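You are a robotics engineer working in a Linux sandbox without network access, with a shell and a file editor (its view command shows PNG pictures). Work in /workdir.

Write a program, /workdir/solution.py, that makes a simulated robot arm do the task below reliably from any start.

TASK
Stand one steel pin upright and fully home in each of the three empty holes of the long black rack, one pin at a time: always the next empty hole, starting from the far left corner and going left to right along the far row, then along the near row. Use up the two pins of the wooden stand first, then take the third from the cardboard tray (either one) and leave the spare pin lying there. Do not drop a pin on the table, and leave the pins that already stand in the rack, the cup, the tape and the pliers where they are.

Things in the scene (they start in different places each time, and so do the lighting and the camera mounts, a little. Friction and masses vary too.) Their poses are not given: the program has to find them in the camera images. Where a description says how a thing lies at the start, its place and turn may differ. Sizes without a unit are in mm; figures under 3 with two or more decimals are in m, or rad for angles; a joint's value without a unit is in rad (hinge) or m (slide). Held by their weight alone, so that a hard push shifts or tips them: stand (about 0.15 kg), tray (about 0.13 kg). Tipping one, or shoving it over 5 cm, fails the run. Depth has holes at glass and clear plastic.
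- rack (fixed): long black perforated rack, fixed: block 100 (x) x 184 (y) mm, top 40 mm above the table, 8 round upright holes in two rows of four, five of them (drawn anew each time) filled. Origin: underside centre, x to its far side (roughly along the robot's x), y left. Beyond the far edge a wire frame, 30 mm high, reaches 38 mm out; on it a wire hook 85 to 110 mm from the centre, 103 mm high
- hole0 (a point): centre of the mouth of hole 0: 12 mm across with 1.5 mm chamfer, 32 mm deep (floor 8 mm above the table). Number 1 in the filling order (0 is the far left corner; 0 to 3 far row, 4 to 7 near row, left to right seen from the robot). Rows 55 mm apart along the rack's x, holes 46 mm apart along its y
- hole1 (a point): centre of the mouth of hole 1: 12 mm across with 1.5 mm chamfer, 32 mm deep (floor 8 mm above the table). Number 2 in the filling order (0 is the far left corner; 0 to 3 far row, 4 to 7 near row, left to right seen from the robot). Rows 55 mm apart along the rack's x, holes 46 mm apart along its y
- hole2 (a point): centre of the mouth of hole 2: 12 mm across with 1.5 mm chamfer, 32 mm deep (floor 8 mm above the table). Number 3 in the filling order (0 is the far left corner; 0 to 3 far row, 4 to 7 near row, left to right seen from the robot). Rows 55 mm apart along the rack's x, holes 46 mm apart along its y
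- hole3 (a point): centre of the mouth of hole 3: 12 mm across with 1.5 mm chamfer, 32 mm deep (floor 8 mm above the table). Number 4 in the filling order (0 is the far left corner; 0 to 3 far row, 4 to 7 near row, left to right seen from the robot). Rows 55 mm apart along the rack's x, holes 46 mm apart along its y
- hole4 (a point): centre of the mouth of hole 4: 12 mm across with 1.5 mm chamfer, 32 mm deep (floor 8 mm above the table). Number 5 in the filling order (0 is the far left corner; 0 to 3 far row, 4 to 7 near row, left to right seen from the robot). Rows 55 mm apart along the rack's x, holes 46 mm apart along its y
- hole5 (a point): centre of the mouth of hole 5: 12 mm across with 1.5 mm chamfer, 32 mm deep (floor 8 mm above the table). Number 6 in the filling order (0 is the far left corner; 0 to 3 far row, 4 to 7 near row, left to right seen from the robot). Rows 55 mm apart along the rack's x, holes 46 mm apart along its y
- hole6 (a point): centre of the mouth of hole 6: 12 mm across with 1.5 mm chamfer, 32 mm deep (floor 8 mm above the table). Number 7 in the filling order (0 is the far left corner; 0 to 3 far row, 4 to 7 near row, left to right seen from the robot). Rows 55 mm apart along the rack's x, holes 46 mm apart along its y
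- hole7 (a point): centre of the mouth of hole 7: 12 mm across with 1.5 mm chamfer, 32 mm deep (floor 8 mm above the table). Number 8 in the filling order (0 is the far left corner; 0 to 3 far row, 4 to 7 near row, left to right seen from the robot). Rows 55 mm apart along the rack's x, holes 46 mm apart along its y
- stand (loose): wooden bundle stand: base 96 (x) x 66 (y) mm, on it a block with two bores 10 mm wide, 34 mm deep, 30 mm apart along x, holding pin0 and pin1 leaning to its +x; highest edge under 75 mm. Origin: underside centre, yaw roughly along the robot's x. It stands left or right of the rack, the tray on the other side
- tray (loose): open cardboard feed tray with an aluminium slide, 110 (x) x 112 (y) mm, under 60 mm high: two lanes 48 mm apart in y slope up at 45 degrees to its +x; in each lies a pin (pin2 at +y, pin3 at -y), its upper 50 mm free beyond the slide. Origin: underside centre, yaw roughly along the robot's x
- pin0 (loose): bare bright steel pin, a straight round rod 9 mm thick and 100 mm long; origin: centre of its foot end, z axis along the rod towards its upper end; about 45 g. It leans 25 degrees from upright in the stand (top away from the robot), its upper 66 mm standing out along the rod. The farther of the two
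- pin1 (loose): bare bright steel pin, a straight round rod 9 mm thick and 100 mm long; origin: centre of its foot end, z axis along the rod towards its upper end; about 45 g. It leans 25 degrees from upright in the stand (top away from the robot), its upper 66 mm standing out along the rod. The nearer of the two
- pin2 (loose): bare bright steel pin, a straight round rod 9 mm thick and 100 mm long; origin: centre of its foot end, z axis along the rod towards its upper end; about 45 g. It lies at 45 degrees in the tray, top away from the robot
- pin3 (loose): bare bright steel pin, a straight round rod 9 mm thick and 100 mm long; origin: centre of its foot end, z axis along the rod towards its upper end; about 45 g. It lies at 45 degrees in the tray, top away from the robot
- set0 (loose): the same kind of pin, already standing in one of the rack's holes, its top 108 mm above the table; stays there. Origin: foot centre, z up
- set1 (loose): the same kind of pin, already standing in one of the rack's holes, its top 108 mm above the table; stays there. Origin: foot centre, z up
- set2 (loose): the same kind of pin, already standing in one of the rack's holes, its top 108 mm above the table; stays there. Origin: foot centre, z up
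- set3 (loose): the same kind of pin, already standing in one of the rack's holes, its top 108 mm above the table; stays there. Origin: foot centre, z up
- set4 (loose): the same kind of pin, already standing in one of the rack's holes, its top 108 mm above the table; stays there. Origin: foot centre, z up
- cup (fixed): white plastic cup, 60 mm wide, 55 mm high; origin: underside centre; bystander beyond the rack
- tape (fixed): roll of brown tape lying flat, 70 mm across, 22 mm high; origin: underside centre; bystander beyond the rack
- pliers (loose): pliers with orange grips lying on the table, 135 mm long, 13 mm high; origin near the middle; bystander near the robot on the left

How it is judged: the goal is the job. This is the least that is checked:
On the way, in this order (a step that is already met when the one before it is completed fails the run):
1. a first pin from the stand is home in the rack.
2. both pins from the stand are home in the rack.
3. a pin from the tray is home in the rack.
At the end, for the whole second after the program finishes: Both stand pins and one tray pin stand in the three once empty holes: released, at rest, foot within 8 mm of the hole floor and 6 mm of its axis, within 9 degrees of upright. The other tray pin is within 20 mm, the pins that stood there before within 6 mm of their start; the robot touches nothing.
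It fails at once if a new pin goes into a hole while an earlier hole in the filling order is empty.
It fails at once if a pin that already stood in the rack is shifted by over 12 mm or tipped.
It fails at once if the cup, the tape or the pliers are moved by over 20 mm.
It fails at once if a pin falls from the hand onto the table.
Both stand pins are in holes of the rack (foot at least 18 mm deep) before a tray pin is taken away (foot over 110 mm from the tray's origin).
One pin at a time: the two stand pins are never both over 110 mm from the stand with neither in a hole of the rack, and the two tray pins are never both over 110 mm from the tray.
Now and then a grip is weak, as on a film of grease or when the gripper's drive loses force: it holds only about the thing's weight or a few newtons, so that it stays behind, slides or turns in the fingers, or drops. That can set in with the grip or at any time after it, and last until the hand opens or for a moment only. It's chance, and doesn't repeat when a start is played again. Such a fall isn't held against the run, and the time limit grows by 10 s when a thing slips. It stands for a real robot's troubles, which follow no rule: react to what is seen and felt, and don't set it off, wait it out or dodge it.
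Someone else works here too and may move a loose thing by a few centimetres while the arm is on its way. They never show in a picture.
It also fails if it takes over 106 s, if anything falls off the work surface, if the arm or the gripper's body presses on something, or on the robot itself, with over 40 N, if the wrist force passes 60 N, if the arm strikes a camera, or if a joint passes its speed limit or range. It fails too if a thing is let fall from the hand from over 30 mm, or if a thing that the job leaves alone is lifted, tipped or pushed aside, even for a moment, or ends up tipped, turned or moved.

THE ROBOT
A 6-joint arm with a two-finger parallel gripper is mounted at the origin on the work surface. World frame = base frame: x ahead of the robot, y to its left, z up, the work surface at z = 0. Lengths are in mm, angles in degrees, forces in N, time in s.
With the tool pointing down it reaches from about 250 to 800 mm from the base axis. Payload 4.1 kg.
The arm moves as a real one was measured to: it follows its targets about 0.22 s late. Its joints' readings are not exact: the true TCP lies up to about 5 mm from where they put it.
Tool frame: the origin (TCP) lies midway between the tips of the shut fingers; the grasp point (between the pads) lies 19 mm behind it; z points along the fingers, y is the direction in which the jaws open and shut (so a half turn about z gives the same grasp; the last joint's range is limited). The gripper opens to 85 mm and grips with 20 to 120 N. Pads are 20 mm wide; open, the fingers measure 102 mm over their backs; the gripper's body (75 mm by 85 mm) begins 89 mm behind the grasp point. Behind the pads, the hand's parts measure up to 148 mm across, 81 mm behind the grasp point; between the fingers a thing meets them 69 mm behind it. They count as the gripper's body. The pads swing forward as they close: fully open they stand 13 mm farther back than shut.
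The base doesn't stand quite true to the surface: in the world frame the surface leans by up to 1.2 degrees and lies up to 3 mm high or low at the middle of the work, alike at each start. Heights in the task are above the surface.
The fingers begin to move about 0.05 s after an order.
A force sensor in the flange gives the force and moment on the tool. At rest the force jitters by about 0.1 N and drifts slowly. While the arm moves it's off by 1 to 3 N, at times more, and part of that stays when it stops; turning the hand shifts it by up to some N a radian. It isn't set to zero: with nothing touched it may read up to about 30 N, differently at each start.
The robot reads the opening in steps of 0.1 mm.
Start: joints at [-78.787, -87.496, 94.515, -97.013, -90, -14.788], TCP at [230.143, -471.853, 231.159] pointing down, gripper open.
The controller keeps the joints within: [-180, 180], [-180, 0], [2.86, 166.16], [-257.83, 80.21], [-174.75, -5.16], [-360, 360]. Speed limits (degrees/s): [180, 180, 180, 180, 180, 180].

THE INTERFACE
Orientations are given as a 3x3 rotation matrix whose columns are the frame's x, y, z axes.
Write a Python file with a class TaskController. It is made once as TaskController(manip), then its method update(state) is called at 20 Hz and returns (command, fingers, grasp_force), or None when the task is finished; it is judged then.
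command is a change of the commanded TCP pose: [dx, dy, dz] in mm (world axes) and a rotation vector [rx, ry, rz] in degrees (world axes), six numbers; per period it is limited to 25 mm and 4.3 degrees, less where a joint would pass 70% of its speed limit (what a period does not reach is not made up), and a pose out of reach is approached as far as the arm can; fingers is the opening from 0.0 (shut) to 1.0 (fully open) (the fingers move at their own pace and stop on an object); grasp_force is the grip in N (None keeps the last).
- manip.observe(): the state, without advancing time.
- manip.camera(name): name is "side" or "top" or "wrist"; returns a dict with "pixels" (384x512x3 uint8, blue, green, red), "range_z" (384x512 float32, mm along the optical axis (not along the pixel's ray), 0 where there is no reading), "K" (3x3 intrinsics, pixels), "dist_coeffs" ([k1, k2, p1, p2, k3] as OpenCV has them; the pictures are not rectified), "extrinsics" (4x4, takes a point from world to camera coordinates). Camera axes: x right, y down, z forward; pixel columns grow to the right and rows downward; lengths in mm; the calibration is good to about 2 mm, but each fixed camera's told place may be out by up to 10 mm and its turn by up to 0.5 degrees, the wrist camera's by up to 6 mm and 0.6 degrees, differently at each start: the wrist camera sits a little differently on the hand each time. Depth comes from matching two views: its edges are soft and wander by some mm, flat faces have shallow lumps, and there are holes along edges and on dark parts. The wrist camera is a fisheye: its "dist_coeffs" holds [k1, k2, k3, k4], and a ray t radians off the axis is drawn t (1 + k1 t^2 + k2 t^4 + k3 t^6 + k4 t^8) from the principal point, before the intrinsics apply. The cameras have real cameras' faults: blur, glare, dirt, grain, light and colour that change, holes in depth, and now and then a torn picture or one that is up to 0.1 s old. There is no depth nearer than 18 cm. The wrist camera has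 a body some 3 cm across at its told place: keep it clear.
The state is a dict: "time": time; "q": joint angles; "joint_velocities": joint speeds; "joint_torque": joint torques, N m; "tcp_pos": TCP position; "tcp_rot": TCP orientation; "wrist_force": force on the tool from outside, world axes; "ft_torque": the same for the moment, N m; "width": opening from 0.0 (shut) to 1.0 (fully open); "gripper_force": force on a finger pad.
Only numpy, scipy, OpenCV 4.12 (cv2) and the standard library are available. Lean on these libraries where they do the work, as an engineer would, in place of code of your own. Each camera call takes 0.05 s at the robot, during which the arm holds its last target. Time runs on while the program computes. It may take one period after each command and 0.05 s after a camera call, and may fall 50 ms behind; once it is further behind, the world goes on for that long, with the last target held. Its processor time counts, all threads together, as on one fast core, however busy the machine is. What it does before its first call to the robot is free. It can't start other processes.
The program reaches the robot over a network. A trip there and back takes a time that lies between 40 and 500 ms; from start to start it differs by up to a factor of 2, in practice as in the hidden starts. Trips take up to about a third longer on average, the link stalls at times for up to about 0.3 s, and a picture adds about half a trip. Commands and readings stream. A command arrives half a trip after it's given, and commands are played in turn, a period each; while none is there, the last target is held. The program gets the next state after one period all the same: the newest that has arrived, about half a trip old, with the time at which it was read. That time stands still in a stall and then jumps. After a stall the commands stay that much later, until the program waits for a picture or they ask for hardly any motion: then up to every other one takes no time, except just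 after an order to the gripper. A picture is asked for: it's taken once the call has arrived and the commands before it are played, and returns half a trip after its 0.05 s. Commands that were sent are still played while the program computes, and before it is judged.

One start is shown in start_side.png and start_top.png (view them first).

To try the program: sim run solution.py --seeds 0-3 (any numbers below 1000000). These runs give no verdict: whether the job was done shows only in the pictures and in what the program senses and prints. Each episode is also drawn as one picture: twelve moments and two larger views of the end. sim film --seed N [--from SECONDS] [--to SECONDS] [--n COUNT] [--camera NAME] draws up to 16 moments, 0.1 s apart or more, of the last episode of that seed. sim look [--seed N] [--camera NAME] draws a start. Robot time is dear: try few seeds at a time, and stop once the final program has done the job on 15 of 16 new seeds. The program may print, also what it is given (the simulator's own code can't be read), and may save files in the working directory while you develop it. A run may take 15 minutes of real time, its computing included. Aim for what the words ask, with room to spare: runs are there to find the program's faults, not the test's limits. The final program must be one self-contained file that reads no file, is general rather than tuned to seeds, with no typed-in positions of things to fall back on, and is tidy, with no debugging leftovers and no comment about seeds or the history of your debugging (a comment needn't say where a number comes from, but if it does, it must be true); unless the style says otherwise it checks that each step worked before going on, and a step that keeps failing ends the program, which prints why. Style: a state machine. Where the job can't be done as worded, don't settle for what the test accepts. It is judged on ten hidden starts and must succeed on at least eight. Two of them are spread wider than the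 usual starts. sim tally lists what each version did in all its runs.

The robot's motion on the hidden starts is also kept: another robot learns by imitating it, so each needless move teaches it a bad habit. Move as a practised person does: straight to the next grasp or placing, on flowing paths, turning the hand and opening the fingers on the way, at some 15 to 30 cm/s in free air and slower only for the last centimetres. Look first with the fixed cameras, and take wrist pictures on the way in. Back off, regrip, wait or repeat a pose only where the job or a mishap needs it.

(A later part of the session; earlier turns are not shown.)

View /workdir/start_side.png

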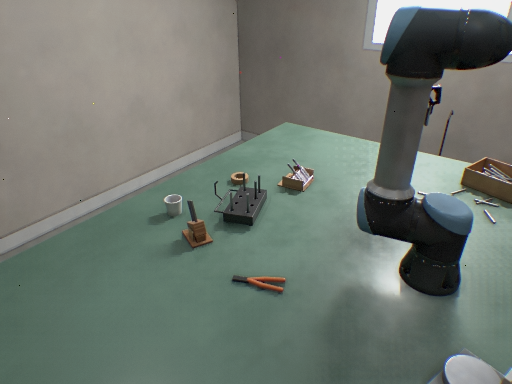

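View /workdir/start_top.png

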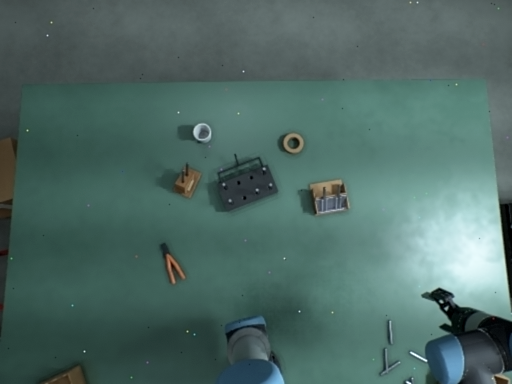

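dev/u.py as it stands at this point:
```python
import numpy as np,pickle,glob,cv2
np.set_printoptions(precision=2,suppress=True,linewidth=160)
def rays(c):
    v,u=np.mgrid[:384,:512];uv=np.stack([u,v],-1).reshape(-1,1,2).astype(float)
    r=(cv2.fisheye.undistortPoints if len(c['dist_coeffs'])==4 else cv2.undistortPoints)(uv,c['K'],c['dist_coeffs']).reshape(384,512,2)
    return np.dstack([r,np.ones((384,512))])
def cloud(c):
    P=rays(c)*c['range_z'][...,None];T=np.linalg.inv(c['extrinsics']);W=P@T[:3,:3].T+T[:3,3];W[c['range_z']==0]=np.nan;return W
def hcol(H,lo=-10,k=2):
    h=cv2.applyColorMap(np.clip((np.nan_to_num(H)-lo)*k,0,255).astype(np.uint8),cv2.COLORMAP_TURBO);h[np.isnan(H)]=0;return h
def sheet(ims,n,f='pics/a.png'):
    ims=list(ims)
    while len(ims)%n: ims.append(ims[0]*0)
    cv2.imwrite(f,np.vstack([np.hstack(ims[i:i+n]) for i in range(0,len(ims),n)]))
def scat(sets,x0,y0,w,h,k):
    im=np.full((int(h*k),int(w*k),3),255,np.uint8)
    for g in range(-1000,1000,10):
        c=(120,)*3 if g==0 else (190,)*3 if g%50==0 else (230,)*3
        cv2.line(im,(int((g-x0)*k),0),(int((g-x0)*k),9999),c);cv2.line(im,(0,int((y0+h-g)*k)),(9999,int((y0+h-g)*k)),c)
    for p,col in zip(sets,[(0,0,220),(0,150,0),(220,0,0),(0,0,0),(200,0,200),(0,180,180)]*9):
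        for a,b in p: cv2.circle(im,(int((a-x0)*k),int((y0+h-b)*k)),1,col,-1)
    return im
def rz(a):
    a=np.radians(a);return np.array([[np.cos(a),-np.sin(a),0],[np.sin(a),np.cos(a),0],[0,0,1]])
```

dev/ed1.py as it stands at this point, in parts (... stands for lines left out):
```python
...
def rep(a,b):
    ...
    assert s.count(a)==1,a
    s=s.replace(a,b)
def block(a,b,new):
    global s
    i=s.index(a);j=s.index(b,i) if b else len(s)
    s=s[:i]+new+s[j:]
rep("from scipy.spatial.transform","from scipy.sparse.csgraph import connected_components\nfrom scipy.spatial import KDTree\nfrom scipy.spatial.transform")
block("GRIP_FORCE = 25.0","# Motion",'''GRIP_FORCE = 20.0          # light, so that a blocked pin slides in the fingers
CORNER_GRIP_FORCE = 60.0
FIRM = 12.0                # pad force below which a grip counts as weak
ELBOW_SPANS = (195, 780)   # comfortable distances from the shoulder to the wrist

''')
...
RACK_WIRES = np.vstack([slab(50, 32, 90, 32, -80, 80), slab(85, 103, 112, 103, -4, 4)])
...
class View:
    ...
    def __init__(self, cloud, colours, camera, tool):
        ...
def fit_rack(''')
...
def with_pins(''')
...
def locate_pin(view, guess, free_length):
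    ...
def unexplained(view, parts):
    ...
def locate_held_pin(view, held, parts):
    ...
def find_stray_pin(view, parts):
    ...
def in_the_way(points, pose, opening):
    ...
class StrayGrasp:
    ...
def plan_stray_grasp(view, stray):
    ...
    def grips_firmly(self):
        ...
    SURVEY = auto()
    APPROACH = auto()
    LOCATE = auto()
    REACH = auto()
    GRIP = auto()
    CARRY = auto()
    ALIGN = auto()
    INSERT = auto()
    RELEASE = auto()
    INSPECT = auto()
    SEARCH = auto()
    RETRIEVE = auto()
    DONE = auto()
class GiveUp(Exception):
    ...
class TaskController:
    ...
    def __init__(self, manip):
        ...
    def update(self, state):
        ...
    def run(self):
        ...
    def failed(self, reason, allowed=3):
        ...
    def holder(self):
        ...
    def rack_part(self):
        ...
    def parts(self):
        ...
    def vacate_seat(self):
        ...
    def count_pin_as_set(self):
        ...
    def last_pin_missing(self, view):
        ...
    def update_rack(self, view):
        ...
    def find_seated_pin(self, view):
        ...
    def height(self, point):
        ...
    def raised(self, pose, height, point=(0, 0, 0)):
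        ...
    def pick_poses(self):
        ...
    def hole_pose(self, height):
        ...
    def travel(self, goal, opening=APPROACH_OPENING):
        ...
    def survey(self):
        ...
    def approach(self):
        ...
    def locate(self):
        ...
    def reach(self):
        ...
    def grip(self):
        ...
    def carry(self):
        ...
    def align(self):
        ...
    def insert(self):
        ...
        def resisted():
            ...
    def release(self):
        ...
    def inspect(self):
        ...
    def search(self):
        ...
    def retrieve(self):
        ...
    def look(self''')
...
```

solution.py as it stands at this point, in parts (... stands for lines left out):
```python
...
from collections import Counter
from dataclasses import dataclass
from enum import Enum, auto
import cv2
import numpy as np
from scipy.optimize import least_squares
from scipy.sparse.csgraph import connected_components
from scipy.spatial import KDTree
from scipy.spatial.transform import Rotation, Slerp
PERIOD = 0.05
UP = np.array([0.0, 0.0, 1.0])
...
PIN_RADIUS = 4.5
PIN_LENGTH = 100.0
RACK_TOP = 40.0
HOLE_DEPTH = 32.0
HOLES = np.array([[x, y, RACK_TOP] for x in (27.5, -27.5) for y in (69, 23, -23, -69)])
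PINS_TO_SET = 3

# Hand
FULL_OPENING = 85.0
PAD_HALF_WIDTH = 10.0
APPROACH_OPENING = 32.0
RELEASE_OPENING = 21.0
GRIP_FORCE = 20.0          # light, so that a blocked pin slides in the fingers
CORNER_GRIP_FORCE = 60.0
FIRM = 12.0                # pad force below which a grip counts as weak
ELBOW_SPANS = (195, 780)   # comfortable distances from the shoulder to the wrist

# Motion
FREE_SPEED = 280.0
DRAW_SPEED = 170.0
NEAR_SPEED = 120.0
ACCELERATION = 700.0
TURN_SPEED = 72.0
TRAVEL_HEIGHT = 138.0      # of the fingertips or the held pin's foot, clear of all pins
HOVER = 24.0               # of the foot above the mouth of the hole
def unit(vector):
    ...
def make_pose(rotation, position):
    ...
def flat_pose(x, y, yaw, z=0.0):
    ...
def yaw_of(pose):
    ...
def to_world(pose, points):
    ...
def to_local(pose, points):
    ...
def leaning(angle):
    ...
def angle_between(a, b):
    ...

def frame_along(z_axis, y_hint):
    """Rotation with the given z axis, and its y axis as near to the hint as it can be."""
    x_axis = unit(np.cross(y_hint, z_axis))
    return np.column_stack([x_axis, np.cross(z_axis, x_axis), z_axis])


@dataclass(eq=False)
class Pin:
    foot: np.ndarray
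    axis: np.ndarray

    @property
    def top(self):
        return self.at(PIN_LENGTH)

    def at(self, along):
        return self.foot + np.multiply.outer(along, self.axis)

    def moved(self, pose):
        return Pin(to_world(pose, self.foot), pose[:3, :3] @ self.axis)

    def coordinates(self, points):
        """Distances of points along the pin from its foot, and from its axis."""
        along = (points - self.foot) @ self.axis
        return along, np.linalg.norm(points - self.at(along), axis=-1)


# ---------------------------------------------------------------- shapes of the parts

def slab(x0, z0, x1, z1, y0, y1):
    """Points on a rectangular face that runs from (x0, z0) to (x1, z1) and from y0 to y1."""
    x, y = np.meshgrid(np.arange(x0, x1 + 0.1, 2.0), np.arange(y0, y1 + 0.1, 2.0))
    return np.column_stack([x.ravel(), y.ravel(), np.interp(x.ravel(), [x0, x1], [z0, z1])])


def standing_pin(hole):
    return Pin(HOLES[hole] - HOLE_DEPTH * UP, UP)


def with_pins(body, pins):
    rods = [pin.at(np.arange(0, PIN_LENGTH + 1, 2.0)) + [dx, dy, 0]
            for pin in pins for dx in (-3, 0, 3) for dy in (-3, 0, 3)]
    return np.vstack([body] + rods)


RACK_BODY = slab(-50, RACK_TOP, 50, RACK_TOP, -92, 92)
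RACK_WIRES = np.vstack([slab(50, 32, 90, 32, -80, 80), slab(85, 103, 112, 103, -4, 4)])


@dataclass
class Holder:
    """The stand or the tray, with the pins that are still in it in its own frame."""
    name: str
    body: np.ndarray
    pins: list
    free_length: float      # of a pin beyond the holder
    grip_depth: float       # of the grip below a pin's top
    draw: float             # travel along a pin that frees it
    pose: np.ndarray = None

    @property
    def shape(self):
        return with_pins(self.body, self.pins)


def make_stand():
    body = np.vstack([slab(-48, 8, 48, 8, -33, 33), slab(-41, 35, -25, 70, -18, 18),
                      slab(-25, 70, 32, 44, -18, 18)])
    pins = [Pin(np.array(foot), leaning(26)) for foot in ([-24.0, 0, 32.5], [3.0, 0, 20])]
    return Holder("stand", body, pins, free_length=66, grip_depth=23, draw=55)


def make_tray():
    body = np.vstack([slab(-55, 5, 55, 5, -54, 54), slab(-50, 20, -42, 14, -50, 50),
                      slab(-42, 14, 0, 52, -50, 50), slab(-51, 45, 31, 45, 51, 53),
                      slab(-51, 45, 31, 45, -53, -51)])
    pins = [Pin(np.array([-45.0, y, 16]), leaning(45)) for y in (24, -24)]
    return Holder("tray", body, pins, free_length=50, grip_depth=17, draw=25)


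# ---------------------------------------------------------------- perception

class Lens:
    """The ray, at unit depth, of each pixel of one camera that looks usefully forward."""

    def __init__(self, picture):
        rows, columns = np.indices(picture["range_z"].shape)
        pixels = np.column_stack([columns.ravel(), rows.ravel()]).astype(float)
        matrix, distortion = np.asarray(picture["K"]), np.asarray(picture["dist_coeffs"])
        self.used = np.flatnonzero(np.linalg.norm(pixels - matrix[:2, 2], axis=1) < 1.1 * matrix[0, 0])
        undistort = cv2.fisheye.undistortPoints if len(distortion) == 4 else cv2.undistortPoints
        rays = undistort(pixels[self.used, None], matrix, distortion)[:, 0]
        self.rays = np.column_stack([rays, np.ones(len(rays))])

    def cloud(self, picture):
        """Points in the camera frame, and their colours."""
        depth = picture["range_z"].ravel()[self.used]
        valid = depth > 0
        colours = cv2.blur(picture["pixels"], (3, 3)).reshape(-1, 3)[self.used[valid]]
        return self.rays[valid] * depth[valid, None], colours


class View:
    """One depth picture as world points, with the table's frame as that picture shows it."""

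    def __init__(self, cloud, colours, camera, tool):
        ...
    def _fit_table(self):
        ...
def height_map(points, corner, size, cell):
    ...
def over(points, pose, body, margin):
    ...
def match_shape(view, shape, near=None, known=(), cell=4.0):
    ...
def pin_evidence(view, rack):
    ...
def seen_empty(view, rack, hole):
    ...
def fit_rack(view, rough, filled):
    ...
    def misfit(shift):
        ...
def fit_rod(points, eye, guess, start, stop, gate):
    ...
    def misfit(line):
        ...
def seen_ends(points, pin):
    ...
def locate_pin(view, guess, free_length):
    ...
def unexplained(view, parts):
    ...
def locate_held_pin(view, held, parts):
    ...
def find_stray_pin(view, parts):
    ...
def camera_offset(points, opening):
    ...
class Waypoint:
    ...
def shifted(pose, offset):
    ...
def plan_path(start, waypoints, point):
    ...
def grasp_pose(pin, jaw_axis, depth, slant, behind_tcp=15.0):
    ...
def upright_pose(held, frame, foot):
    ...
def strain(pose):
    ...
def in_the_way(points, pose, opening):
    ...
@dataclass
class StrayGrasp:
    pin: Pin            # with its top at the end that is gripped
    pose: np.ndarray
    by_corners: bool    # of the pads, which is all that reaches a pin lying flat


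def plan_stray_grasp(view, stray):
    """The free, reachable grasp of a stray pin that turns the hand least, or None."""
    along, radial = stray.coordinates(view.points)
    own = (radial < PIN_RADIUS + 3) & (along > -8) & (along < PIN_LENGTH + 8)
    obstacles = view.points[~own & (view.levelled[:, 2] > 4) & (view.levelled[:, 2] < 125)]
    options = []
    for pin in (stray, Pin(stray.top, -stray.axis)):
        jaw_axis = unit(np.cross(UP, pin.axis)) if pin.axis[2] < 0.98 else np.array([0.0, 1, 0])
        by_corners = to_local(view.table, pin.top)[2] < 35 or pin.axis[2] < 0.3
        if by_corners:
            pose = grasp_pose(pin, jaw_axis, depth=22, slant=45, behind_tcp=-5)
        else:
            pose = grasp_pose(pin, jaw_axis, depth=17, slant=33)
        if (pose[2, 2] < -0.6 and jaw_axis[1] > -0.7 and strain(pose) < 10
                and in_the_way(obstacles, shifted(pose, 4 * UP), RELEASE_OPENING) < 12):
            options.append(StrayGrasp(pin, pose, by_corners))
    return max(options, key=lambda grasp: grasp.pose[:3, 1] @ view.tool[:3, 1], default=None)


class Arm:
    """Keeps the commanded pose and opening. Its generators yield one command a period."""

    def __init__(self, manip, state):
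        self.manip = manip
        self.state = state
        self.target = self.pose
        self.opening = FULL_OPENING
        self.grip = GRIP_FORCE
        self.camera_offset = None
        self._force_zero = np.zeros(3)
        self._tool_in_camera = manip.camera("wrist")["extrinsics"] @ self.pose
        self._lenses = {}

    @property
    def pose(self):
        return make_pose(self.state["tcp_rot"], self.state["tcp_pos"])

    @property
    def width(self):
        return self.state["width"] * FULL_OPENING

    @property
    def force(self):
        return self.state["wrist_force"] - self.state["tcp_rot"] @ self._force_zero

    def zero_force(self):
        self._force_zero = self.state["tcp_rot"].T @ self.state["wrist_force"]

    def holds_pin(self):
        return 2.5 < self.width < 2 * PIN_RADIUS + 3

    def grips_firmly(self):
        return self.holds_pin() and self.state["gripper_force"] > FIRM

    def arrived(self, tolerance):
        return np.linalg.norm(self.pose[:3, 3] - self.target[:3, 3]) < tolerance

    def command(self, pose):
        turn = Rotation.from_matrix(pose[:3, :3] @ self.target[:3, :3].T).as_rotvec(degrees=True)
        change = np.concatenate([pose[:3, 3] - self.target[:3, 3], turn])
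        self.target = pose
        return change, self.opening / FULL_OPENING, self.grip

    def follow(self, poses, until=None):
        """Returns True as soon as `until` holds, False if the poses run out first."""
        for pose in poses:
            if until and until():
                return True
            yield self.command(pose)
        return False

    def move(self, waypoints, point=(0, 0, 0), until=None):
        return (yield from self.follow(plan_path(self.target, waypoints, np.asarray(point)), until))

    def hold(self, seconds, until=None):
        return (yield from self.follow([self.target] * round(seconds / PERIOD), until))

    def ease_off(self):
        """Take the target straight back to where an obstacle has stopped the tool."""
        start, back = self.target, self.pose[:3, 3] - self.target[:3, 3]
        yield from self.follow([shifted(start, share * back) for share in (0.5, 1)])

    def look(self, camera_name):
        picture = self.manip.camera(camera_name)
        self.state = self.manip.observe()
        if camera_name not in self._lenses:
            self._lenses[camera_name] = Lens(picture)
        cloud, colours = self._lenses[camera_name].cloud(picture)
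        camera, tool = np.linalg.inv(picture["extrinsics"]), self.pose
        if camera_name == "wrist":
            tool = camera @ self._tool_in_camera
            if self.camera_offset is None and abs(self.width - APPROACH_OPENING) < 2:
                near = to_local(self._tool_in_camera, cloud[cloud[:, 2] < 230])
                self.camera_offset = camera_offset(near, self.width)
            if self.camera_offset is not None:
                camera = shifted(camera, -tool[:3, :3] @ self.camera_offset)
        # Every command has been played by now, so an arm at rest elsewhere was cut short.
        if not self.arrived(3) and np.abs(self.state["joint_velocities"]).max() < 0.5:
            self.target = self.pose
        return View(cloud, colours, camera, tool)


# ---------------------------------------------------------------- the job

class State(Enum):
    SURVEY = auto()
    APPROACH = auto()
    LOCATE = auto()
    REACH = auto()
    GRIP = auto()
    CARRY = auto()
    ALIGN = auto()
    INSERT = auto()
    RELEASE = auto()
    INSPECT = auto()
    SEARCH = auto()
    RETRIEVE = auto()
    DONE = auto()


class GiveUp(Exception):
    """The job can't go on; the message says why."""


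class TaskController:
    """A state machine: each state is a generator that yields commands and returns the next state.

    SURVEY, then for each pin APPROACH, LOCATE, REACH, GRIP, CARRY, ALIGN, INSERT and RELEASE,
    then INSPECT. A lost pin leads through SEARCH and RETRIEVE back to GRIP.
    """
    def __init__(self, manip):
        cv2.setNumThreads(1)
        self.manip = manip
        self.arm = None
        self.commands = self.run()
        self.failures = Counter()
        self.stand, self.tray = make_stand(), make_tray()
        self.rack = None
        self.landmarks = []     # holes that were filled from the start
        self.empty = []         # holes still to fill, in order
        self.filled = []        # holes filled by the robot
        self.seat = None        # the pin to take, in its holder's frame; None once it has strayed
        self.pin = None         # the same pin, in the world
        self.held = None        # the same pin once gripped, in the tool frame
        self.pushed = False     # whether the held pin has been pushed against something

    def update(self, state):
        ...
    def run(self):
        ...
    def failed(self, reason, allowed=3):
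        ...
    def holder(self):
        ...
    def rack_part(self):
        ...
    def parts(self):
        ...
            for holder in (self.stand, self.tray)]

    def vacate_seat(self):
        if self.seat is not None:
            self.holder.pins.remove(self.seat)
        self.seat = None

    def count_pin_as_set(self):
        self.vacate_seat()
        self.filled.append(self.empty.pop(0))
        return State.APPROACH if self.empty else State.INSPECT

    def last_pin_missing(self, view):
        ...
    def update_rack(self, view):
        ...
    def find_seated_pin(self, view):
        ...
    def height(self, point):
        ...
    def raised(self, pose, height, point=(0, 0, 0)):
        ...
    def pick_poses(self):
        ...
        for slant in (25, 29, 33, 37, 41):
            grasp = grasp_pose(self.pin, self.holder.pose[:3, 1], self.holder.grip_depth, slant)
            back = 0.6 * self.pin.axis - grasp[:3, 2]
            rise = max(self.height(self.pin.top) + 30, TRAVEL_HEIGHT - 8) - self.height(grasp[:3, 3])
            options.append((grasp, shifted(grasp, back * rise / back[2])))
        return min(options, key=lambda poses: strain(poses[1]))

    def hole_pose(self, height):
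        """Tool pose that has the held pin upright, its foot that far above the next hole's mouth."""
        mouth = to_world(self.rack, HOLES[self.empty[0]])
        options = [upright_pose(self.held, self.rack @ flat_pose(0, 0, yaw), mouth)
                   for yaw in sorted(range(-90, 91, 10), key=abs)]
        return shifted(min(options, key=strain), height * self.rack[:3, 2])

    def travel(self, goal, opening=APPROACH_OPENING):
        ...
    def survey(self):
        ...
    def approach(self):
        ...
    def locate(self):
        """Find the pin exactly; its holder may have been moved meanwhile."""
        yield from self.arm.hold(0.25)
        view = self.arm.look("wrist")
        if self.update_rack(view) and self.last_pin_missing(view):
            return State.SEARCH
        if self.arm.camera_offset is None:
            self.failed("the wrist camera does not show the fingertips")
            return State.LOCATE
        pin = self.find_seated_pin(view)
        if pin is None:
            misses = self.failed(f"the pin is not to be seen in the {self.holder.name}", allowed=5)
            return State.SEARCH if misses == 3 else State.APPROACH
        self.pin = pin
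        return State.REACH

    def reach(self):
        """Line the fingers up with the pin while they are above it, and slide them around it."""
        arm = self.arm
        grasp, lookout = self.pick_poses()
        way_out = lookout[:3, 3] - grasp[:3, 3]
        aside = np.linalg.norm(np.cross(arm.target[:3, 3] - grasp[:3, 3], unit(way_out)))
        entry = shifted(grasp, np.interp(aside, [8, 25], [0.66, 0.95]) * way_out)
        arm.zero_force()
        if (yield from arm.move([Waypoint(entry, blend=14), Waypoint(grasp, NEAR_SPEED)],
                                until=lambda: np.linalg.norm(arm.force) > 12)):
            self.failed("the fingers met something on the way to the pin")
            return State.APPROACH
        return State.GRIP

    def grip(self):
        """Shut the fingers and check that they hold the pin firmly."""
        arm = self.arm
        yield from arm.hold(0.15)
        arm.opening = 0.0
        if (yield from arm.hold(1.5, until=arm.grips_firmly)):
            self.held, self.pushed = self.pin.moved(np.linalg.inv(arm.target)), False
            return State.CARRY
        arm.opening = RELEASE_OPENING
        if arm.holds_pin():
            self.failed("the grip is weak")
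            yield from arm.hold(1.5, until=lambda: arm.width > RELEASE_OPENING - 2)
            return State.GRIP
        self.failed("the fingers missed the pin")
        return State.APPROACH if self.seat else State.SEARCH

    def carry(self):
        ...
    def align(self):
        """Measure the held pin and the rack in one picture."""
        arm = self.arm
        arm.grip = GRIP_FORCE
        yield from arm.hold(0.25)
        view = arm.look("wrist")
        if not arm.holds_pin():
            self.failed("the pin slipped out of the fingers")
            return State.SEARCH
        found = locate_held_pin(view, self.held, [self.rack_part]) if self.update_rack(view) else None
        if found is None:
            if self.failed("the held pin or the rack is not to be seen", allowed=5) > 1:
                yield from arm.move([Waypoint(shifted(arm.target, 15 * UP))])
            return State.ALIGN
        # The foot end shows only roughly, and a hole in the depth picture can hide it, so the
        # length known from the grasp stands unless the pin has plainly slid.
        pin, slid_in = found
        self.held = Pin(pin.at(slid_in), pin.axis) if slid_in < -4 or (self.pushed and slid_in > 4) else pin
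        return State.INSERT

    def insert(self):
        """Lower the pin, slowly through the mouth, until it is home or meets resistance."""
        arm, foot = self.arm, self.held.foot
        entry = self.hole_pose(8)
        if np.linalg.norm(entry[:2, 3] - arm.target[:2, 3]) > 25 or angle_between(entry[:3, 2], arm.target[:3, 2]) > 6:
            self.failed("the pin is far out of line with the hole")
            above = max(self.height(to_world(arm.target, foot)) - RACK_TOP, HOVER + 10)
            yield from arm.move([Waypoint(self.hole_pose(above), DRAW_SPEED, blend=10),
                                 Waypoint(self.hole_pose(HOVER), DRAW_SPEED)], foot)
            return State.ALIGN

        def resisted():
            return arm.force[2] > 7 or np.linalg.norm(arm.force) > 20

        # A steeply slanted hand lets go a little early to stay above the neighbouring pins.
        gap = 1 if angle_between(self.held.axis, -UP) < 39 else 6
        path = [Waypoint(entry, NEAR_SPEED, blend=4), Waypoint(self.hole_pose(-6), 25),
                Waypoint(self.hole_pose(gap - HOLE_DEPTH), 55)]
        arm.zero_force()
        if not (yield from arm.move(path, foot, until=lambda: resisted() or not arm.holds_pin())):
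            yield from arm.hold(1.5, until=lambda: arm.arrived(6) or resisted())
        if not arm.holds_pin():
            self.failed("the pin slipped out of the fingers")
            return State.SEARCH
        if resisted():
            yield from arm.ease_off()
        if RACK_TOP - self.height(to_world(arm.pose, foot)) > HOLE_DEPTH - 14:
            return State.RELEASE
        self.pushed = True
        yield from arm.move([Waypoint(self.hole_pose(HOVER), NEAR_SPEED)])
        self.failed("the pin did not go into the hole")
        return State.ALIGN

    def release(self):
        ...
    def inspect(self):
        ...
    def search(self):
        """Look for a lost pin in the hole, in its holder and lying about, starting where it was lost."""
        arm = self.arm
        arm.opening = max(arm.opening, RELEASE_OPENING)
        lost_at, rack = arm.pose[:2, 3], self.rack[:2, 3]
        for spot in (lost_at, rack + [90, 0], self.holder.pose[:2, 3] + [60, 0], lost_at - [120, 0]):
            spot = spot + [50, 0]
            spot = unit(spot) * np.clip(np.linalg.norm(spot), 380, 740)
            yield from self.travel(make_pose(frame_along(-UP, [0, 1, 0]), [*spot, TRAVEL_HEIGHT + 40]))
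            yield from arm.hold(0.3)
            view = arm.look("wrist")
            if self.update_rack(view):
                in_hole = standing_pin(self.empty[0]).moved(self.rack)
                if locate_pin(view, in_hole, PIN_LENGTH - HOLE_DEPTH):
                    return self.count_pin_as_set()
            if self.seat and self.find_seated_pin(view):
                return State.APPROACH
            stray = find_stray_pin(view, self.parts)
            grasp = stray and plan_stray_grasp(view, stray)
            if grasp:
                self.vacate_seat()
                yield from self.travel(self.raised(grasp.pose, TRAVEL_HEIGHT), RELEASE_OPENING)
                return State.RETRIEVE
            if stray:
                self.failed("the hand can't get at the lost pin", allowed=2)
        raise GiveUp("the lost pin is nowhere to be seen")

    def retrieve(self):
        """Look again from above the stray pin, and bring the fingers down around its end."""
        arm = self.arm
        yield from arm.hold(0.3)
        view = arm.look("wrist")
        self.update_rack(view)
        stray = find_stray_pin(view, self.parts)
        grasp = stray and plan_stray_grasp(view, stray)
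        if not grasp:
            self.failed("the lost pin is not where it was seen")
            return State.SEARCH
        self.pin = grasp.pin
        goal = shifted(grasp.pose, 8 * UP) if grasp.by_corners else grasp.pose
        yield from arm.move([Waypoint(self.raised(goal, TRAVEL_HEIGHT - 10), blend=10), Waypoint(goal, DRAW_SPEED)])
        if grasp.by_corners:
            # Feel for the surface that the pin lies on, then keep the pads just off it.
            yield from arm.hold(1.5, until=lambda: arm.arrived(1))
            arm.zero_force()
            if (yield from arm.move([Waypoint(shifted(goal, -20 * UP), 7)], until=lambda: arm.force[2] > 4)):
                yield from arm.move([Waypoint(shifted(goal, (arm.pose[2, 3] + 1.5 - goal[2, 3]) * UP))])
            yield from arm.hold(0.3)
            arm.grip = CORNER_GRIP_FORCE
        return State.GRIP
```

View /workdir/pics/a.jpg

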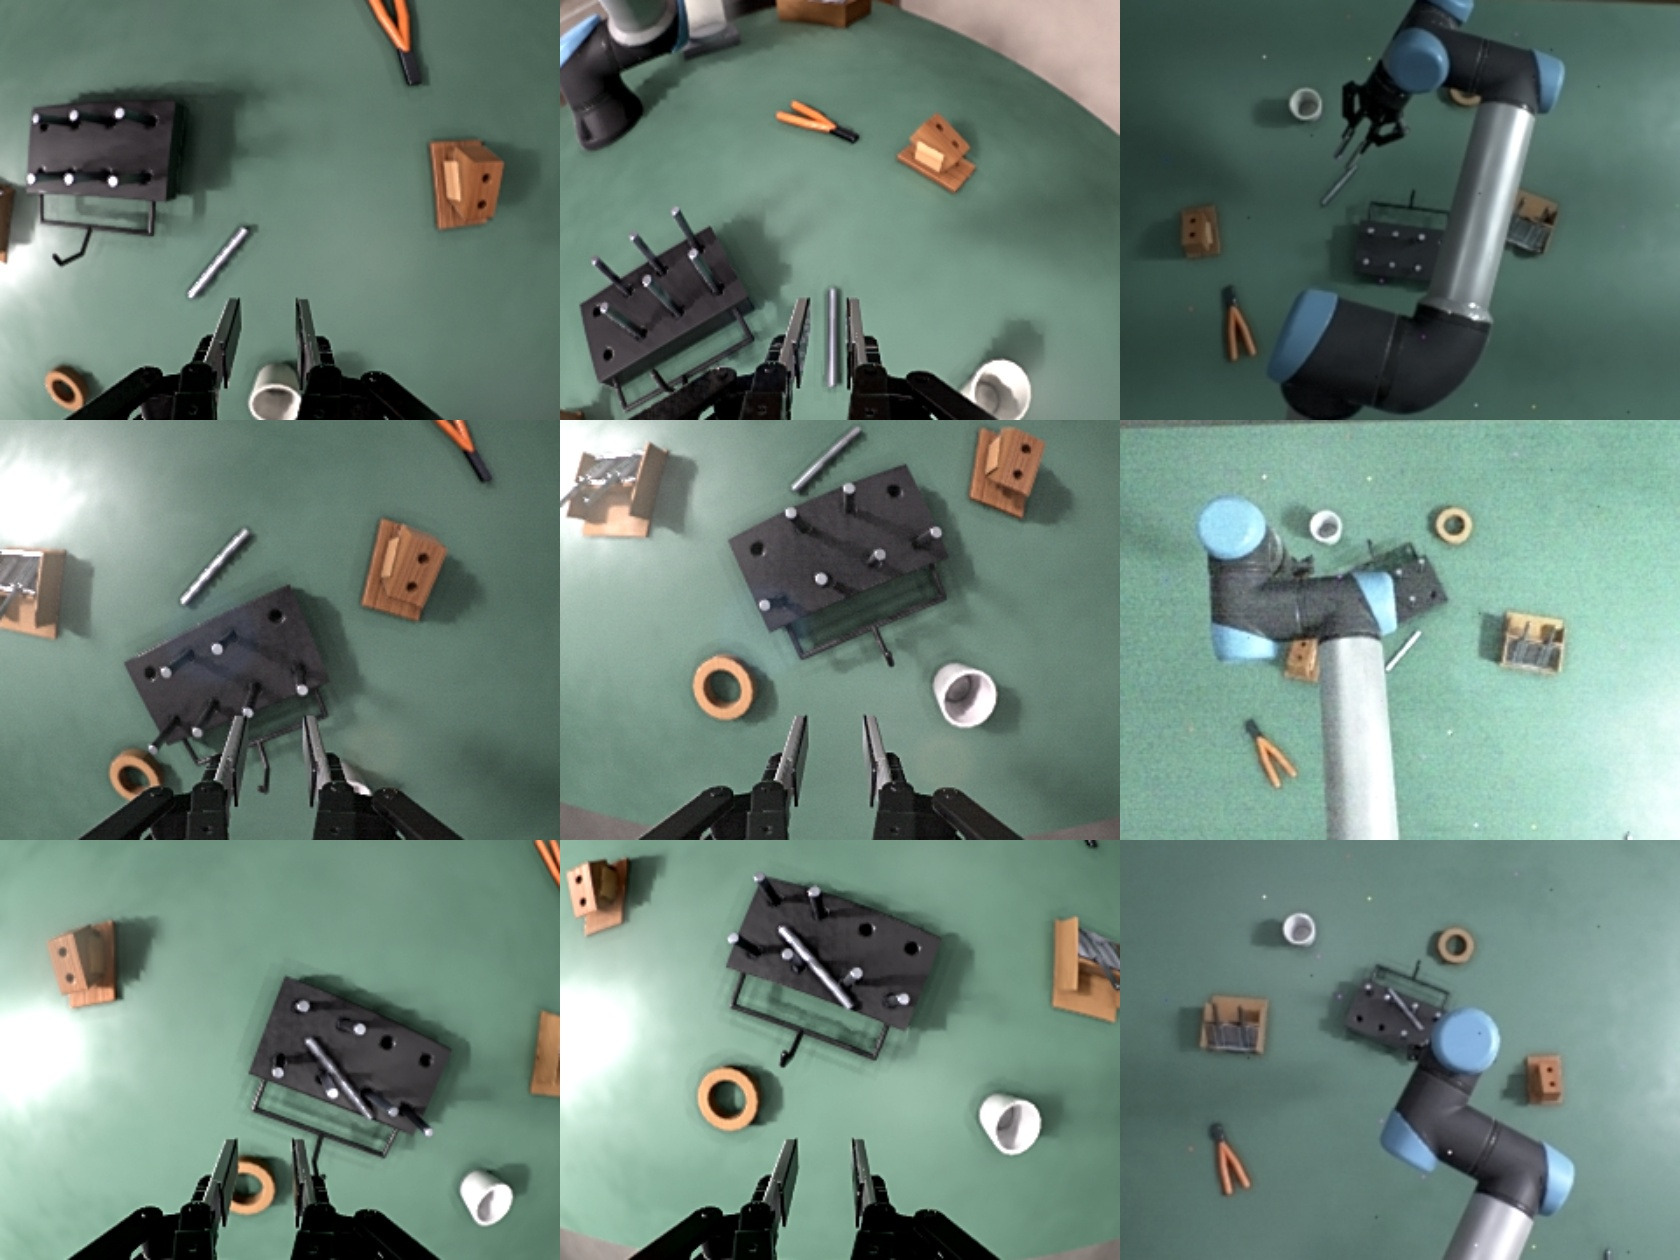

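```bash
cd /workdir; cat > dev/ed2.py <<'E'
exec(open('dev/ed1.py').read().split('rep("from scipy')[0])
block("@dataclass\nclass StrayGrasp","class Arm:",'''@dataclass
class StrayGrasp:
    pin: Pin
    pose: np.ndarray
    shallow: bool           # only the pads' ends reach the pin, as it lies on a surface
    insertable: bool        # the hand can stand the pin in a hole from this grasp

    @property
    def lookout(self):
        """An upright pose, at the pin's height, from above which the whole pin is in view."""
        rotation = frame_along(-UP, self.pose[:3, 1])
        return make_pose(rotation, self.pin.top - 10 * rotation[:, 0])


def plan_stray_grasp(view, stray):
    """A free grasp of a stray pin: slanted at one end, failing that square across it, or None."""
    along, radial = stray.coordinates(view.points)
    own = (radial < PIN_RADIUS + 3) & (along > -8) & (along < PIN_LENGTH + 8)
    near = np.linalg.norm(view.points - stray.at(PIN_LENGTH / 2), axis=1) < 230
    obstacles = view.points[near & ~own & (view.levelled[:, 2] > 4) & (view.levelled[:, 2] < 125)]
    slanted, square = [], []
    for pin in sorted((stray, Pin(stray.top, -stray.axis)), key=lambda pin: -pin.axis[0]):
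        jaw_axis = unit(np.cross(UP, pin.axis)) if abs(pin.axis[2]) < 0.98 else np.array([0.0, 1, 0])
        if pin.axis[2] > 0.4:
            slanted.append(StrayGrasp(pin, grasp_pose(pin, jaw_axis, 17, 33), False, True))
        else:
            slanted.append(StrayGrasp(pin, grasp_pose(pin, jaw_axis, 22, 45, behind_tcp=-5), True, True))
        square += [StrayGrasp(pin, grasp_pose(pin, jaw_axis, depth, 90, behind_tcp=3.5), True, False)
                   for depth in (50, 42, 58, 34, 66, 26, 74, 18, 82, 10, 90)]
    for grasp in slanted + square:
        pose = grasp.pose
        comfortable = pose[2, 2] < -0.6 and pose[1, 1] > -0.35 and strain(pose) == 0
        if comfortable and in_the_way(obstacles, shifted(pose, 4 * UP), RELEASE_OPENING) < 12:
            return grasp
    return None


def clear_place(view, parts, near):
    """A pin lying on the table near a point, with room beyond its top for a slanted hand."""
    corner, cell = np.array([200, -500]), 10.0
    points = [view.levelled[(view.levelled[:, 2] > 6) & (view.levelled[:, 2] < 125)]]
    points = np.vstack(points + [to_world(pose, shape) for pose, shape in parts])
    clutter = np.histogram2d(*((points[:, :2] - corner) / cell).T, bins=[np.arange(71), np.arange(101)])[0]
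    clutter = cv2.boxFilter(clutter, -1, (13, 25), anchor=(6, 12), normalize=False)
    tops = corner + (np.moveaxis(np.indices(clutter.shape), 0, -1) + 0.5) * cell
    cost = np.linalg.norm(tops - near[:2], axis=2) + 5 * clutter
    cost[(tops[..., 0] < 390) | (np.linalg.norm(tops, axis=2) > 590)] = np.inf
    top = tops.reshape(-1, 2)[cost.argmin()]
    return Pin(np.array([top[0] - PIN_LENGTH, top[1], PIN_RADIUS]), leaning(90)).moved(view.table)


''')
rep("    RETRIEVE = auto()\n","    RETRIEVE = auto()\n    LAY_DOWN = auto()\n")
rep("A lost pin leads through SEARCH and RETRIEVE back to GRIP.\n","A lost pin leads through SEARCH and RETRIEVE back to GRIP; if it lies hemmed in,\n    LAY_DOWN first moves it to a place where it can be gripped by one end.\n")
rep("pushed against something\n","pushed against something\n        self.resting_place = None   # where the held pin must be laid down for a better grasp\n")
rep("            return State.CARRY\n","            return State.LAY_DOWN if self.resting_place else State.CARRY\n")
rep("self.raised(grasp.pose, TRAVEL_HEIGHT), RELEASE_OPENING","self.raised(grasp.lookout, TRAVEL_HEIGHT), RELEASE_OPENING")
rep("        self.pin = grasp.pin\n","        self.pin = grasp.pin\n        self.resting_place = None if grasp.insertable else clear_place(view, self.parts, stray.top)\n")
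rep("        self.pin = pin\n        return State.REACH","        self.pin, self.resting_place = pin, None\n        return State.REACH")
s=s.replace("grasp.by_corners","grasp.shallow").replace("CORNER_GRIP_FORCE","SHALLOW_GRIP_FORCE")
rep('''            if stray:
                self.failed("the hand can't get at the lost pin", allowed=2)
        raise GiveUp("the lost pin is nowhere to be seen")''','''        raise GiveUp("the lost pin is not to be seen anywhere that the hand can get at")''')
s+='''
    def lay_down(self):
        """Lay the pin on a clear part of the table and rise to look at it again."""
        arm, place = self.arm, self.resting_place
        self.failed("the lost pin could not be gripped by its end")
        goal = placing_pose(self.held, frame_along(place.axis, [0, 1, 0]), place.foot + 3 * UP)
        path = [Waypoint(self.raised(arm.target, TRAVEL_HEIGHT + 20), DRAW_SPEED, blend=25),
                Waypoint(self.raised(goal, TRAVEL_HEIGHT + 20), blend=35),
                Waypoint(shifted(goal, 12 * UP), DRAW_SPEED), Waypoint(goal, 25)]
        if (yield from arm.move(path, until=lambda: not arm.holds_pin())):
            return self.pin_lost()
        yield from arm.hold(0.25)
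        arm.opening = RELEASE_OPENING
        yield from arm.hold(0.2)
        yield from self.travel(self.lookout_over(place, goal), RELEASE_OPENING)
        return State.RETRIEVE
'''
block('''
    @property
    def lookout(self):''','''

def plan_stray''','')
rep("self.raised(grasp.lookout, TRAVEL_HEIGHT)","self.lookout_over(grasp.pin, grasp.pose)")
rep("    def hole_pose(",'''    def lookout_over(self, pin, grasp):
        """An upright pose, turned like the grasp, from which the whole of a stray pin is in view."""
        rotation = frame_along(-UP, grasp[:3, 1])
        return self.raised(make_pose(rotation, pin.top - 10 * rotation[:, 0]), TRAVEL_HEIGHT)

    def hole_pose(''')
import re
s,n=re.subn(r'self.failed\("the pin slipped out of the fingers"\)\n +return State.SEARCH','return self.pin_lost()',s);print(n)
rep("    def count_pin_as_set",'''    def pin_lost(self):
        self.failed("the pin slipped out of the fingers")
        return State.SEARCH

    def count_pin_as_set''')
rep("        grasp, lookout = self.pick_poses()\n","        arm.grip = GRIP_FORCE\n        grasp, lookout = self.pick_poses()\n")
rep('''        if np.linalg.norm(entry[:2, 3] - arm.target[:2, 3]) > 25 or angle_between(entry[:3, 2], arm.target[:3, 2]) > 6:''','''        aside = np.linalg.norm(entry[:2, 3] - arm.target[:2, 3])
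        if aside > 25 or angle_between(entry[:3, 2], arm.target[:3, 2]) > 8:''')
open('solution.py','w').write(s)
E
python3 dev/ed2.py; cat > dev/f_drop.py <<'E'
def HOOK(s,st,c):
    if s.cur=='carry' and len(s.filled)==1 and not hasattr(s,'_d'):
        d=np.linalg.norm(st['tcp_pos'][:2]-s.holder.pose[:2,3])
        if d>100: s._d=3;print('DROP',st['tcp_pos'])
    if getattr(s,'_d',0)>0: s._d-=1;return c[0],.16,c[2]
    return c
E
cat solution.py dev/wrap.py dev/f_drop.py > dev/t.py; sim run dev/t.py --seeds 8-10
```

```text
3
seed 8: ran (59.51 s, 0.93 s of it while the program computed)
  peaks (forces smoothed over 0.04 s; joint_speed as a share of its limit): {'wrist_N': 24.64, 'joint_speed': 0.45}
  printed:
    0.6 survey>APPROACH empty [1, 3, 7] [472 -40  -6] [504 360  18] [ 540 -272  -18]
    5.2 locate>REACH dtop [-1.3 -4.  -3.3] lean 27.1 h 120.7 cam [-1.4 -1.2  0. ]
    10.3 align>INSERT dfoot [ 0.2  0.2 -0. ] dax [ 0.  -0.1] drack [ 7.  -0.3  1.7]
    12.2 insert>RELEASE Fmax [1.2 0.9 1.2] Fend [-0.4  0.3 -0.3] w 7.5 gf 22
    15.4 locate>REACH dtop [ 4.3  2.6 -0.2] lean 26.2 h 109.5 cam [-1.4 -1.2  0. ]
    17.3 s: the grip gave way at the stand; trying again.
    18.6 locate>REACH dtop [ 1.8  1.9 -1.4] lean 26.9 h 108.5 cam [-1.4 -1.2  0. ]
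    20.4 s: the grip gave way at the stand; trying again.
    21.8 locate>REACH dtop [ 1.1  1.2 -1.4] lean 26.6 h 108.3 cam [-1.4 -1.2  0. ]
    DROP [548.5 270.6 204.5]
    25.2 s: the pin slipped out of the fingers; trying again.
    30.1 search>RETRIEVE 
    36.0 retrieve>GRIP Fmax [ 7.7  7.6 23.6] Fend [-0.7 -0.6  3.2] w 21.0 gf 0
    36.6 s: the pin slipped out of the fingers; trying again.
    40.4 search>RETRIEVE 
    46.2 retrieve>GRIP Fmax [ 8.2  5.5 24.6] Fend [-0.4  0.1  3.8] w 21.0 gf 0
    46.8 s: the pin slipped out of the fingers; trying again.
    50.6 search>RETRIEVE 
    56.4 retrieve>GRIP Fmax [ 8.3  4.8 25.8] Fend [-1.5 -0.   5.9] w 21.0 gf 2
    Stopped in CARRY: the pin slipped out of the fingers.
    r_15468404.pkl
seed 9: ran (64.79 s, 0.92 s of it while the program computed)
  peaks (forces smoothed over 0.04 s; joint_speed as a share of its limit): {'wrist_N': 26.13, 'joint_speed': 0.47}
  printed:
    0.6 survey>APPROACH empty [0, 4, 7] [628   0  24] [524 180  -6] [ 536 -268  -12]
    4.4 locate>REACH dtop [-10.8  -9.4   5.8] lean 26.6 h 121.6 cam [0.7 3.  0. ]
    9.1 align>INSERT dfoot [ 0.6  0.3 -0. ] dax [ 0.1 -0.2] drack [-13.4  -6.7   0.4]
    10.9 insert>RELEASE Fmax [0.7 1.1 1.1] Fend [ 0.4 -0.  -0.2] w 7.3 gf 22
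    13.4 locate>REACH dtop [ 0.5 -0.4 -0.2] lean 25.3 h 109.4 cam [0.7 3.  0. ]
    DROP [571.5  89.7 205.6]
    17.6 s: the pin slipped out of the fingers; trying again.
    17.6 align>SEARCH dfoot [0. 0. 0.] dax [-0. -0.] drack [0. 0. 0.]
    21.0 search>RETRIEVE 
    26.9 retrieve>GRIP Fmax [ 3.5 19.1 20.1] Fend [-0.7  0.2  3.8] w 21.0 gf 1
    27.5 s: the pin slipped out of the fingers; trying again.
    32.1 search>RETRIEVE 
    38.2 retrieve>GRIP Fmax [ 4.7  8.9 25.7] Fend [-3.5 -0.8 17.5] w 21.0 gf 5
    39.8 s: the fingers missed the pin; trying again.
    44.5 search>RETRIEVE 
    50.4 retrieve>GRIP Fmax [ 4.9  7.7 24. ] Fend [-0.9  0.1  4.8] w 21.0 gf 1
    51.0 s: the pin slipped out of the fingers; trying again.
    55.6 search>RETRIEVE 
    61.7 retrieve>GRIP Fmax [ 4.6 10.  22.8] Fend [-2.2 -0.8  9.7] w 21.0 gf 2
    Stopped in CARRY: the pin slipped out of the fingers.
    r_15475551.pkl
seed 10: ran (49.83 s, 1.21 s of it while the program computed)
  peaks (forces smoothed over 0.04 s; joint_speed as a share of its limit): {'wrist_N': 23.35, 'joint_speed': 0.51}
  printed:
    0.9 survey>APPROACH empty [3, 4, 5] [588 -16 -18] [ 480 -308    0] [572 304   0]
    4.0 locate>REACH dtop [-0.2 -2.6 -0.1] lean 26.0 h 121.8 cam [-3.3 -3.4  0. ]
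    9.0 align>INSERT dfoot [-0.5 -0.2  0. ] dax [0.  0.3] drack [-1.6  1.   2. ]
    10.9 insert>RELEASE Fmax [0.9 1.  1.3] Fend [-0.2 -0.  -1.2] w 7.5 gf 22
    13.8 locate>REACH dtop [ 3.8  3.2 -0.6] lean 26.1 h 109.0 cam [-3.3 -3.4  0. ]
    DROP [ 553.4 -241.4  190.4]
    17.6 s: the pin slipped out of the fingers; trying again.
    20.4 search>RETRIEVE 
    25.4 retrieve>GRIP Fmax [ 4.   4.2 23.1] Fend [ 2.9  0.4 13.5] w 21.0 gf 5
    27.1 s: the fingers missed the pin; trying again.
    30.1 search>RETRIEVE 
    31.0 s: the lost pin is not where it was seen; trying again.
    31.0 retrieve>SEARCH Fmax [7.3 1.6 5.2] Fend [ 7.3  1.3 -5.2] w 21.0 gf 0
    33.4 search>RETRIEVE 
    34.2 s: the lost pin is not where it was seen; trying again.
    34.2 retrieve>SEARCH Fmax [8.  2.8 4.6] Fend [ 7.7  2.1 -3.4] w 21.0 gf 0
    36.7 search>RETRIEVE 
    37.5 s: the lost pin is not where it was seen; trying again.
    37.5 retrieve>SEARCH Fmax [7.5 2.5 4.6] Fend [ 6.6  2.3 -4.6] w 21.0 gf 0
    41.5 search>RETRIEVE 
    46.0 retrieve>GRIP Fmax [10.4  3.8 23.6] Fend [-2.3  1.5 15.9] w 21.0 gf 5
    46.7 s: the lost pin could not be gripped by its end; trying again.
    Traceback (most recent call last):
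      File "/workdir/dev/t.py", line 1094, in update
        try: c=_Base.update(s,st)
               ~~~~~~~~~~~~^^^^^^
      File "/workdir/dev/t.py", line 698, in update
        return next(self.commands, None)
      File "/workdir/dev/t.py", line 704, in run
        state = yield from getattr(self, state.name.lower())()
                ^^^^^^^^^^^^^^^^^^^^^^^^^^^^^^^^^^^^^^^^^^^^^^
      File "/workdir/dev/t.py", line 1083, in g
        r=yield from f()
          ^^^^^^^^^^^^^^
      File "/workdir/dev/t.py", line 1052, in lay_down
        goal = placing_pose(self.held, frame_along(place.axis, [0, 1, 0]), place.foot + 3 * UP)
               ^^^^^^^^^^^^
    NameError: name 'placing_pose' is not defined
    
    r_15462811.pkl
seed 8 drawn, picture: /workdir/pics/film_25_8.png
seed 9 drawn, picture: /workdir/pics/film_25_9.png
seed 10 drawn, picture: /workdir/pics/film_25_10.png
3 run
```

```bash
cd /workdir; cat > dev/lg.py <<'E'
from u import *
import sys
P,L,T=pickle.load(open(f'data/r_{sys.argv[1]}.pkl','rb'))
for l in [l for l in L if float(sys.argv[2])<l[1]['time']<float(sys.argv[3])][::int(sys.argv[4])]: print(l[0],'%.2f z %.1f tz %.1f w %.1f gf %.1f'%(l[1]['time'],l[1]['tcp_pos'][2],l[2][2,3],l[1]['width']*85,l[1]['gripper_force']),l[3].round(1),l[4])
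print()
E
python3 dev/lg.py 15468404 16.9 17.6 1;python3 dev/lg.py 15468404 20 20.7 1; python3 dev/lg.py 15468404 34.8 36.8 2; python3 dev/lg.py 15462811 24.3 26.2 2; wc -l solution.py
```

```text
grip 16.93 z 85.9 tz 85.6 w 11.3 gf 0.0 [0.4 0.2 0.3] 0.0
carry 16.97 z 85.9 tz 86.0 w 7.3 gf 22.0 [0.2 0.3 1.8] 0.0
carry 17.03 z 85.9 tz 87.0 w 7.3 gf 22.0 [-0.1  0.   1.9] 0.0
carry 17.09 z 85.9 tz 89.4 w 7.3 gf 22.1 [-0.1 -0.   2.1] 0.0
carry 17.13 z 85.8 tz 93.3 w 7.3 gf 22.1 [ 0.1 -0.1  2.4] 0.0
carry 17.18 z 85.8 tz 98.8 w 7.3 gf 22.0 [ 0.1 -0.1  1.6] 0.0
carry 17.23 z 85.8 tz 105.5 w 7.3 gf 22.0 [ 0.2 -0.1  2. ] 0.0
approach 17.27 z 85.8 tz 105.8 w 8.7 gf 3.4 [0.2 0.1 0.4] 21.0
approach 17.33 z 85.7 tz 107.0 w 8.7 gf 3.4 [ 0.2 -0.1  0.6] 21.0
approach 17.38 z 85.8 tz 109.6 w 8.7 gf 3.3 [ 0.1 -0.1 -0.3] 21.0
approach 17.44 z 86.5 tz 114.0 w 8.7 gf 3.3 [ 0.1 -0.3 -0.6] 21.0
approach 17.48 z 87.5 tz 120.1 w 8.7 gf 3.2 [-0.2 -0.7 -1.2] 21.0
approach 17.53 z 89.5 tz 127.6 w 8.7 gf 3.1 [-0.6 -0.4 -1.3] 21.0
approach 17.58 z 92.6 tz 135.3 w 7.5 gf 19.1 [-1.3 -0.1 -0.7] 21.0

grip 20.03 z 85.5 tz 84.8 w 22.4 gf 0.0 [-0.7  0.   0.9] 0.0
grip 20.10 z 85.2 tz 84.8 w 12.4 gf 0.0 [-0.7 -0.3  0.9] 0.0
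carry 20.13 z 85.1 tz 85.1 w 7.6 gf 16.9 [ 0.1 -1.   2.9] 0.0
carry 20.20 z 85.1 tz 86.2 w 7.3 gf 21.9 [-0.9 -0.8  3. ] 0.0
carry 20.25 z 85.1 tz 88.5 w 7.3 gf 21.9 [-0.5 -0.8  3. ] 0.0
carry 20.30 z 85.1 tz 92.4 w 7.3 gf 21.9 [-0.8 -0.9  3.2] 0.0
carry 20.33 z 85.0 tz 97.8 w 7.3 gf 22.0 [-0.2 -1.1  2.9] 0.0
approach 20.38 z 85.0 tz 98.1 w 8.2 gf 10.9 [-0.8 -0.9  2.1] 21.0
approach 20.44 z 84.9 tz 99.3 w 8.7 gf 3.2 [-1.1 -0.4  1. ] 21.0
approach 20.50 z 84.9 tz 101.9 w 8.7 gf 2.0 [-0.9 -0.6  0.7] 21.0
approach 20.54 z 85.2 tz 106.3 w 8.7 gf 2.0 [-1.  -0.7  0.5] 21.0
approach 20.59 z 86.0 tz 112.4 w 8.7 gf 2.0 [-0.8 -1.2  0.1] 21.0
approach 20.64 z 87.5 tz 120.2 w 8.7 gf 1.9 [-0.8 -0.5 -0.1] 21.0

retrieve 34.85 z 17.2 tz 13.8 w 21.0 gf 0.0 [0.1 0.1 0.3] 21.0
retrieve 34.95 z 16.5 tz 13.1 w 21.0 gf 0.0 [ 0.1 -0.4 -0.1] 21.0
retrieve 35.04 z 15.9 tz 12.4 w 21.0 gf 0.0 [ 0.1 -0.3 -0.1] 21.0
retrieve 35.16 z 15.1 tz 11.7 w 21.0 gf 0.0 [-0.2 -0.1 -0.2] 21.0
retrieve 35.26 z 14.4 tz 11.0 w 21.0 gf 0.0 [ 0.1 -0.1  0.5] 21.0
retrieve 35.36 z 13.7 tz 10.3 w 21.0 gf 0.4 [-0.2 -0.2  0.9] 21.0
retrieve 35.46 z 13.3 tz 11.6 w 21.0 gf 3.5 [-0.6 -1.3  7.2] 21.0
retrieve 35.54 z 13.1 tz 14.5 w 21.0 gf 6.0 [-0.2 -1.7 12.4] 21.0
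retrieve 35.66 z 12.9 tz 15.0 w 21.0 gf 9.5 [-0.9 -2.7 19.2] 21.0
retrieve 35.76 z 12.8 tz 15.0 w 21.0 gf 11.6 [-1.3 -2.9 23.6] 21.0
retrieve 35.83 z 12.9 tz 15.0 w 21.0 gf 9.5 [-1.6 -2.3 19. ] 21.0
retrieve 35.96 z 13.5 tz 15.0 w 21.0 gf 1.6 [-0.7 -0.6  3.2] 21.0
grip 36.05 z 14.0 tz 15.0 w 21.0 gf 0.0 [-0.1 -0.4 -0. ] 21.0
grip 36.13 z 14.5 tz 15.0 w 21.0 gf 0.0 [ 0.1 -0.3  0. ] 0.0
grip 36.25 z 14.8 tz 15.0 w 21.0 gf 0.0 [ 0.  -0.2  0.1] 0.0
grip 36.34 z 14.9 tz 15.0 w 21.0 gf 0.0 [-0.1  0.  -0.1] 0.0
grip 36.44 z 14.9 tz 15.0 w 21.0 gf 0.0 [-0.2 -0.2  0. ] 0.0
grip 36.52 z 15.0 tz 15.0 w 10.1 gf 0.2 [-0.5 -0.5 -0.3] 0.0
search 36.64 z 15.1 tz 15.9 w 2.4 gf 54.9 [-0.  -0.2  1.5] 21.0
search 36.73 z 15.1 tz 19.7 w 2.4 gf 54.9 [-0.1 -0.3  1.7] 21.0

retrieve 24.33 z 46.3 tz 42.3 w 21.0 gf 0.0 [-0.1 -0.  -0.3] 21.0
retrieve 24.40 z 45.9 tz 41.6 w 21.0 gf 0.0 [-0.3  0.2 -0.2] 21.0
retrieve 24.52 z 45.2 tz 40.9 w 21.0 gf 0.0 [-0.5  0.1 -0.2] 21.0
retrieve 24.62 z 44.6 tz 40.2 w 21.0 gf 0.0 [-0.3  0.1  0.1] 21.0
retrieve 24.73 z 43.9 tz 39.5 w 21.0 gf 0.7 [-0.1  0.3  1.7] 21.0
retrieve 24.83 z 43.3 tz 39.4 w 21.0 gf 1.7 [-0.8  0.4  5. ] 21.0
retrieve 24.88 z 43.1 tz 42.4 w 21.0 gf 2.3 [-1.   0.9  6.4] 21.0
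retrieve 25.02 z 42.5 tz 44.7 w 21.0 gf 4.3 [-0.7  1.  11.2] 21.0
retrieve 25.07 z 42.4 tz 44.8 w 21.0 gf 5.2 [-1.6  1.4 13.3] 21.0
retrieve 25.21 z 41.9 tz 44.8 w 21.0 gf 7.4 [-2.5  1.9 20.2] 21.0
retrieve 25.32 z 41.7 tz 44.8 w 21.0 gf 8.5 [-2.7  2.3 23.1] 21.0
grip 25.43 z 41.8 tz 44.8 w 21.0 gf 4.7 [3.1 0.1 9.4] 21.0
grip 25.52 z 42.8 tz 44.8 w 21.0 gf 1.4 [ 3.3 -0.5  1. ] 21.0
grip 25.60 z 43.6 tz 44.8 w 21.0 gf 0.5 [ 1.3 -0.6 -0.4] 0.0
grip 25.72 z 44.3 tz 44.8 w 21.0 gf 0.1 [-0.4 -0.1 -0.6] 0.0
grip 25.83 z 44.7 tz 44.8 w 21.0 gf 0.0 [-0.2  0.2 -0.6] 0.0
grip 25.93 z 44.8 tz 44.8 w 21.0 gf 0.0 [-0.4  0.1 -0.9] 0.0
grip 25.98 z 44.8 tz 44.8 w 19.6 gf 0.0 [-0.8  0.3 -0.7] 0.0
grip 26.11 z 44.9 tz 44.8 w 2.1 gf 43.0 [0.3 0.6 1.4] 0.0

1062 solution.py
```

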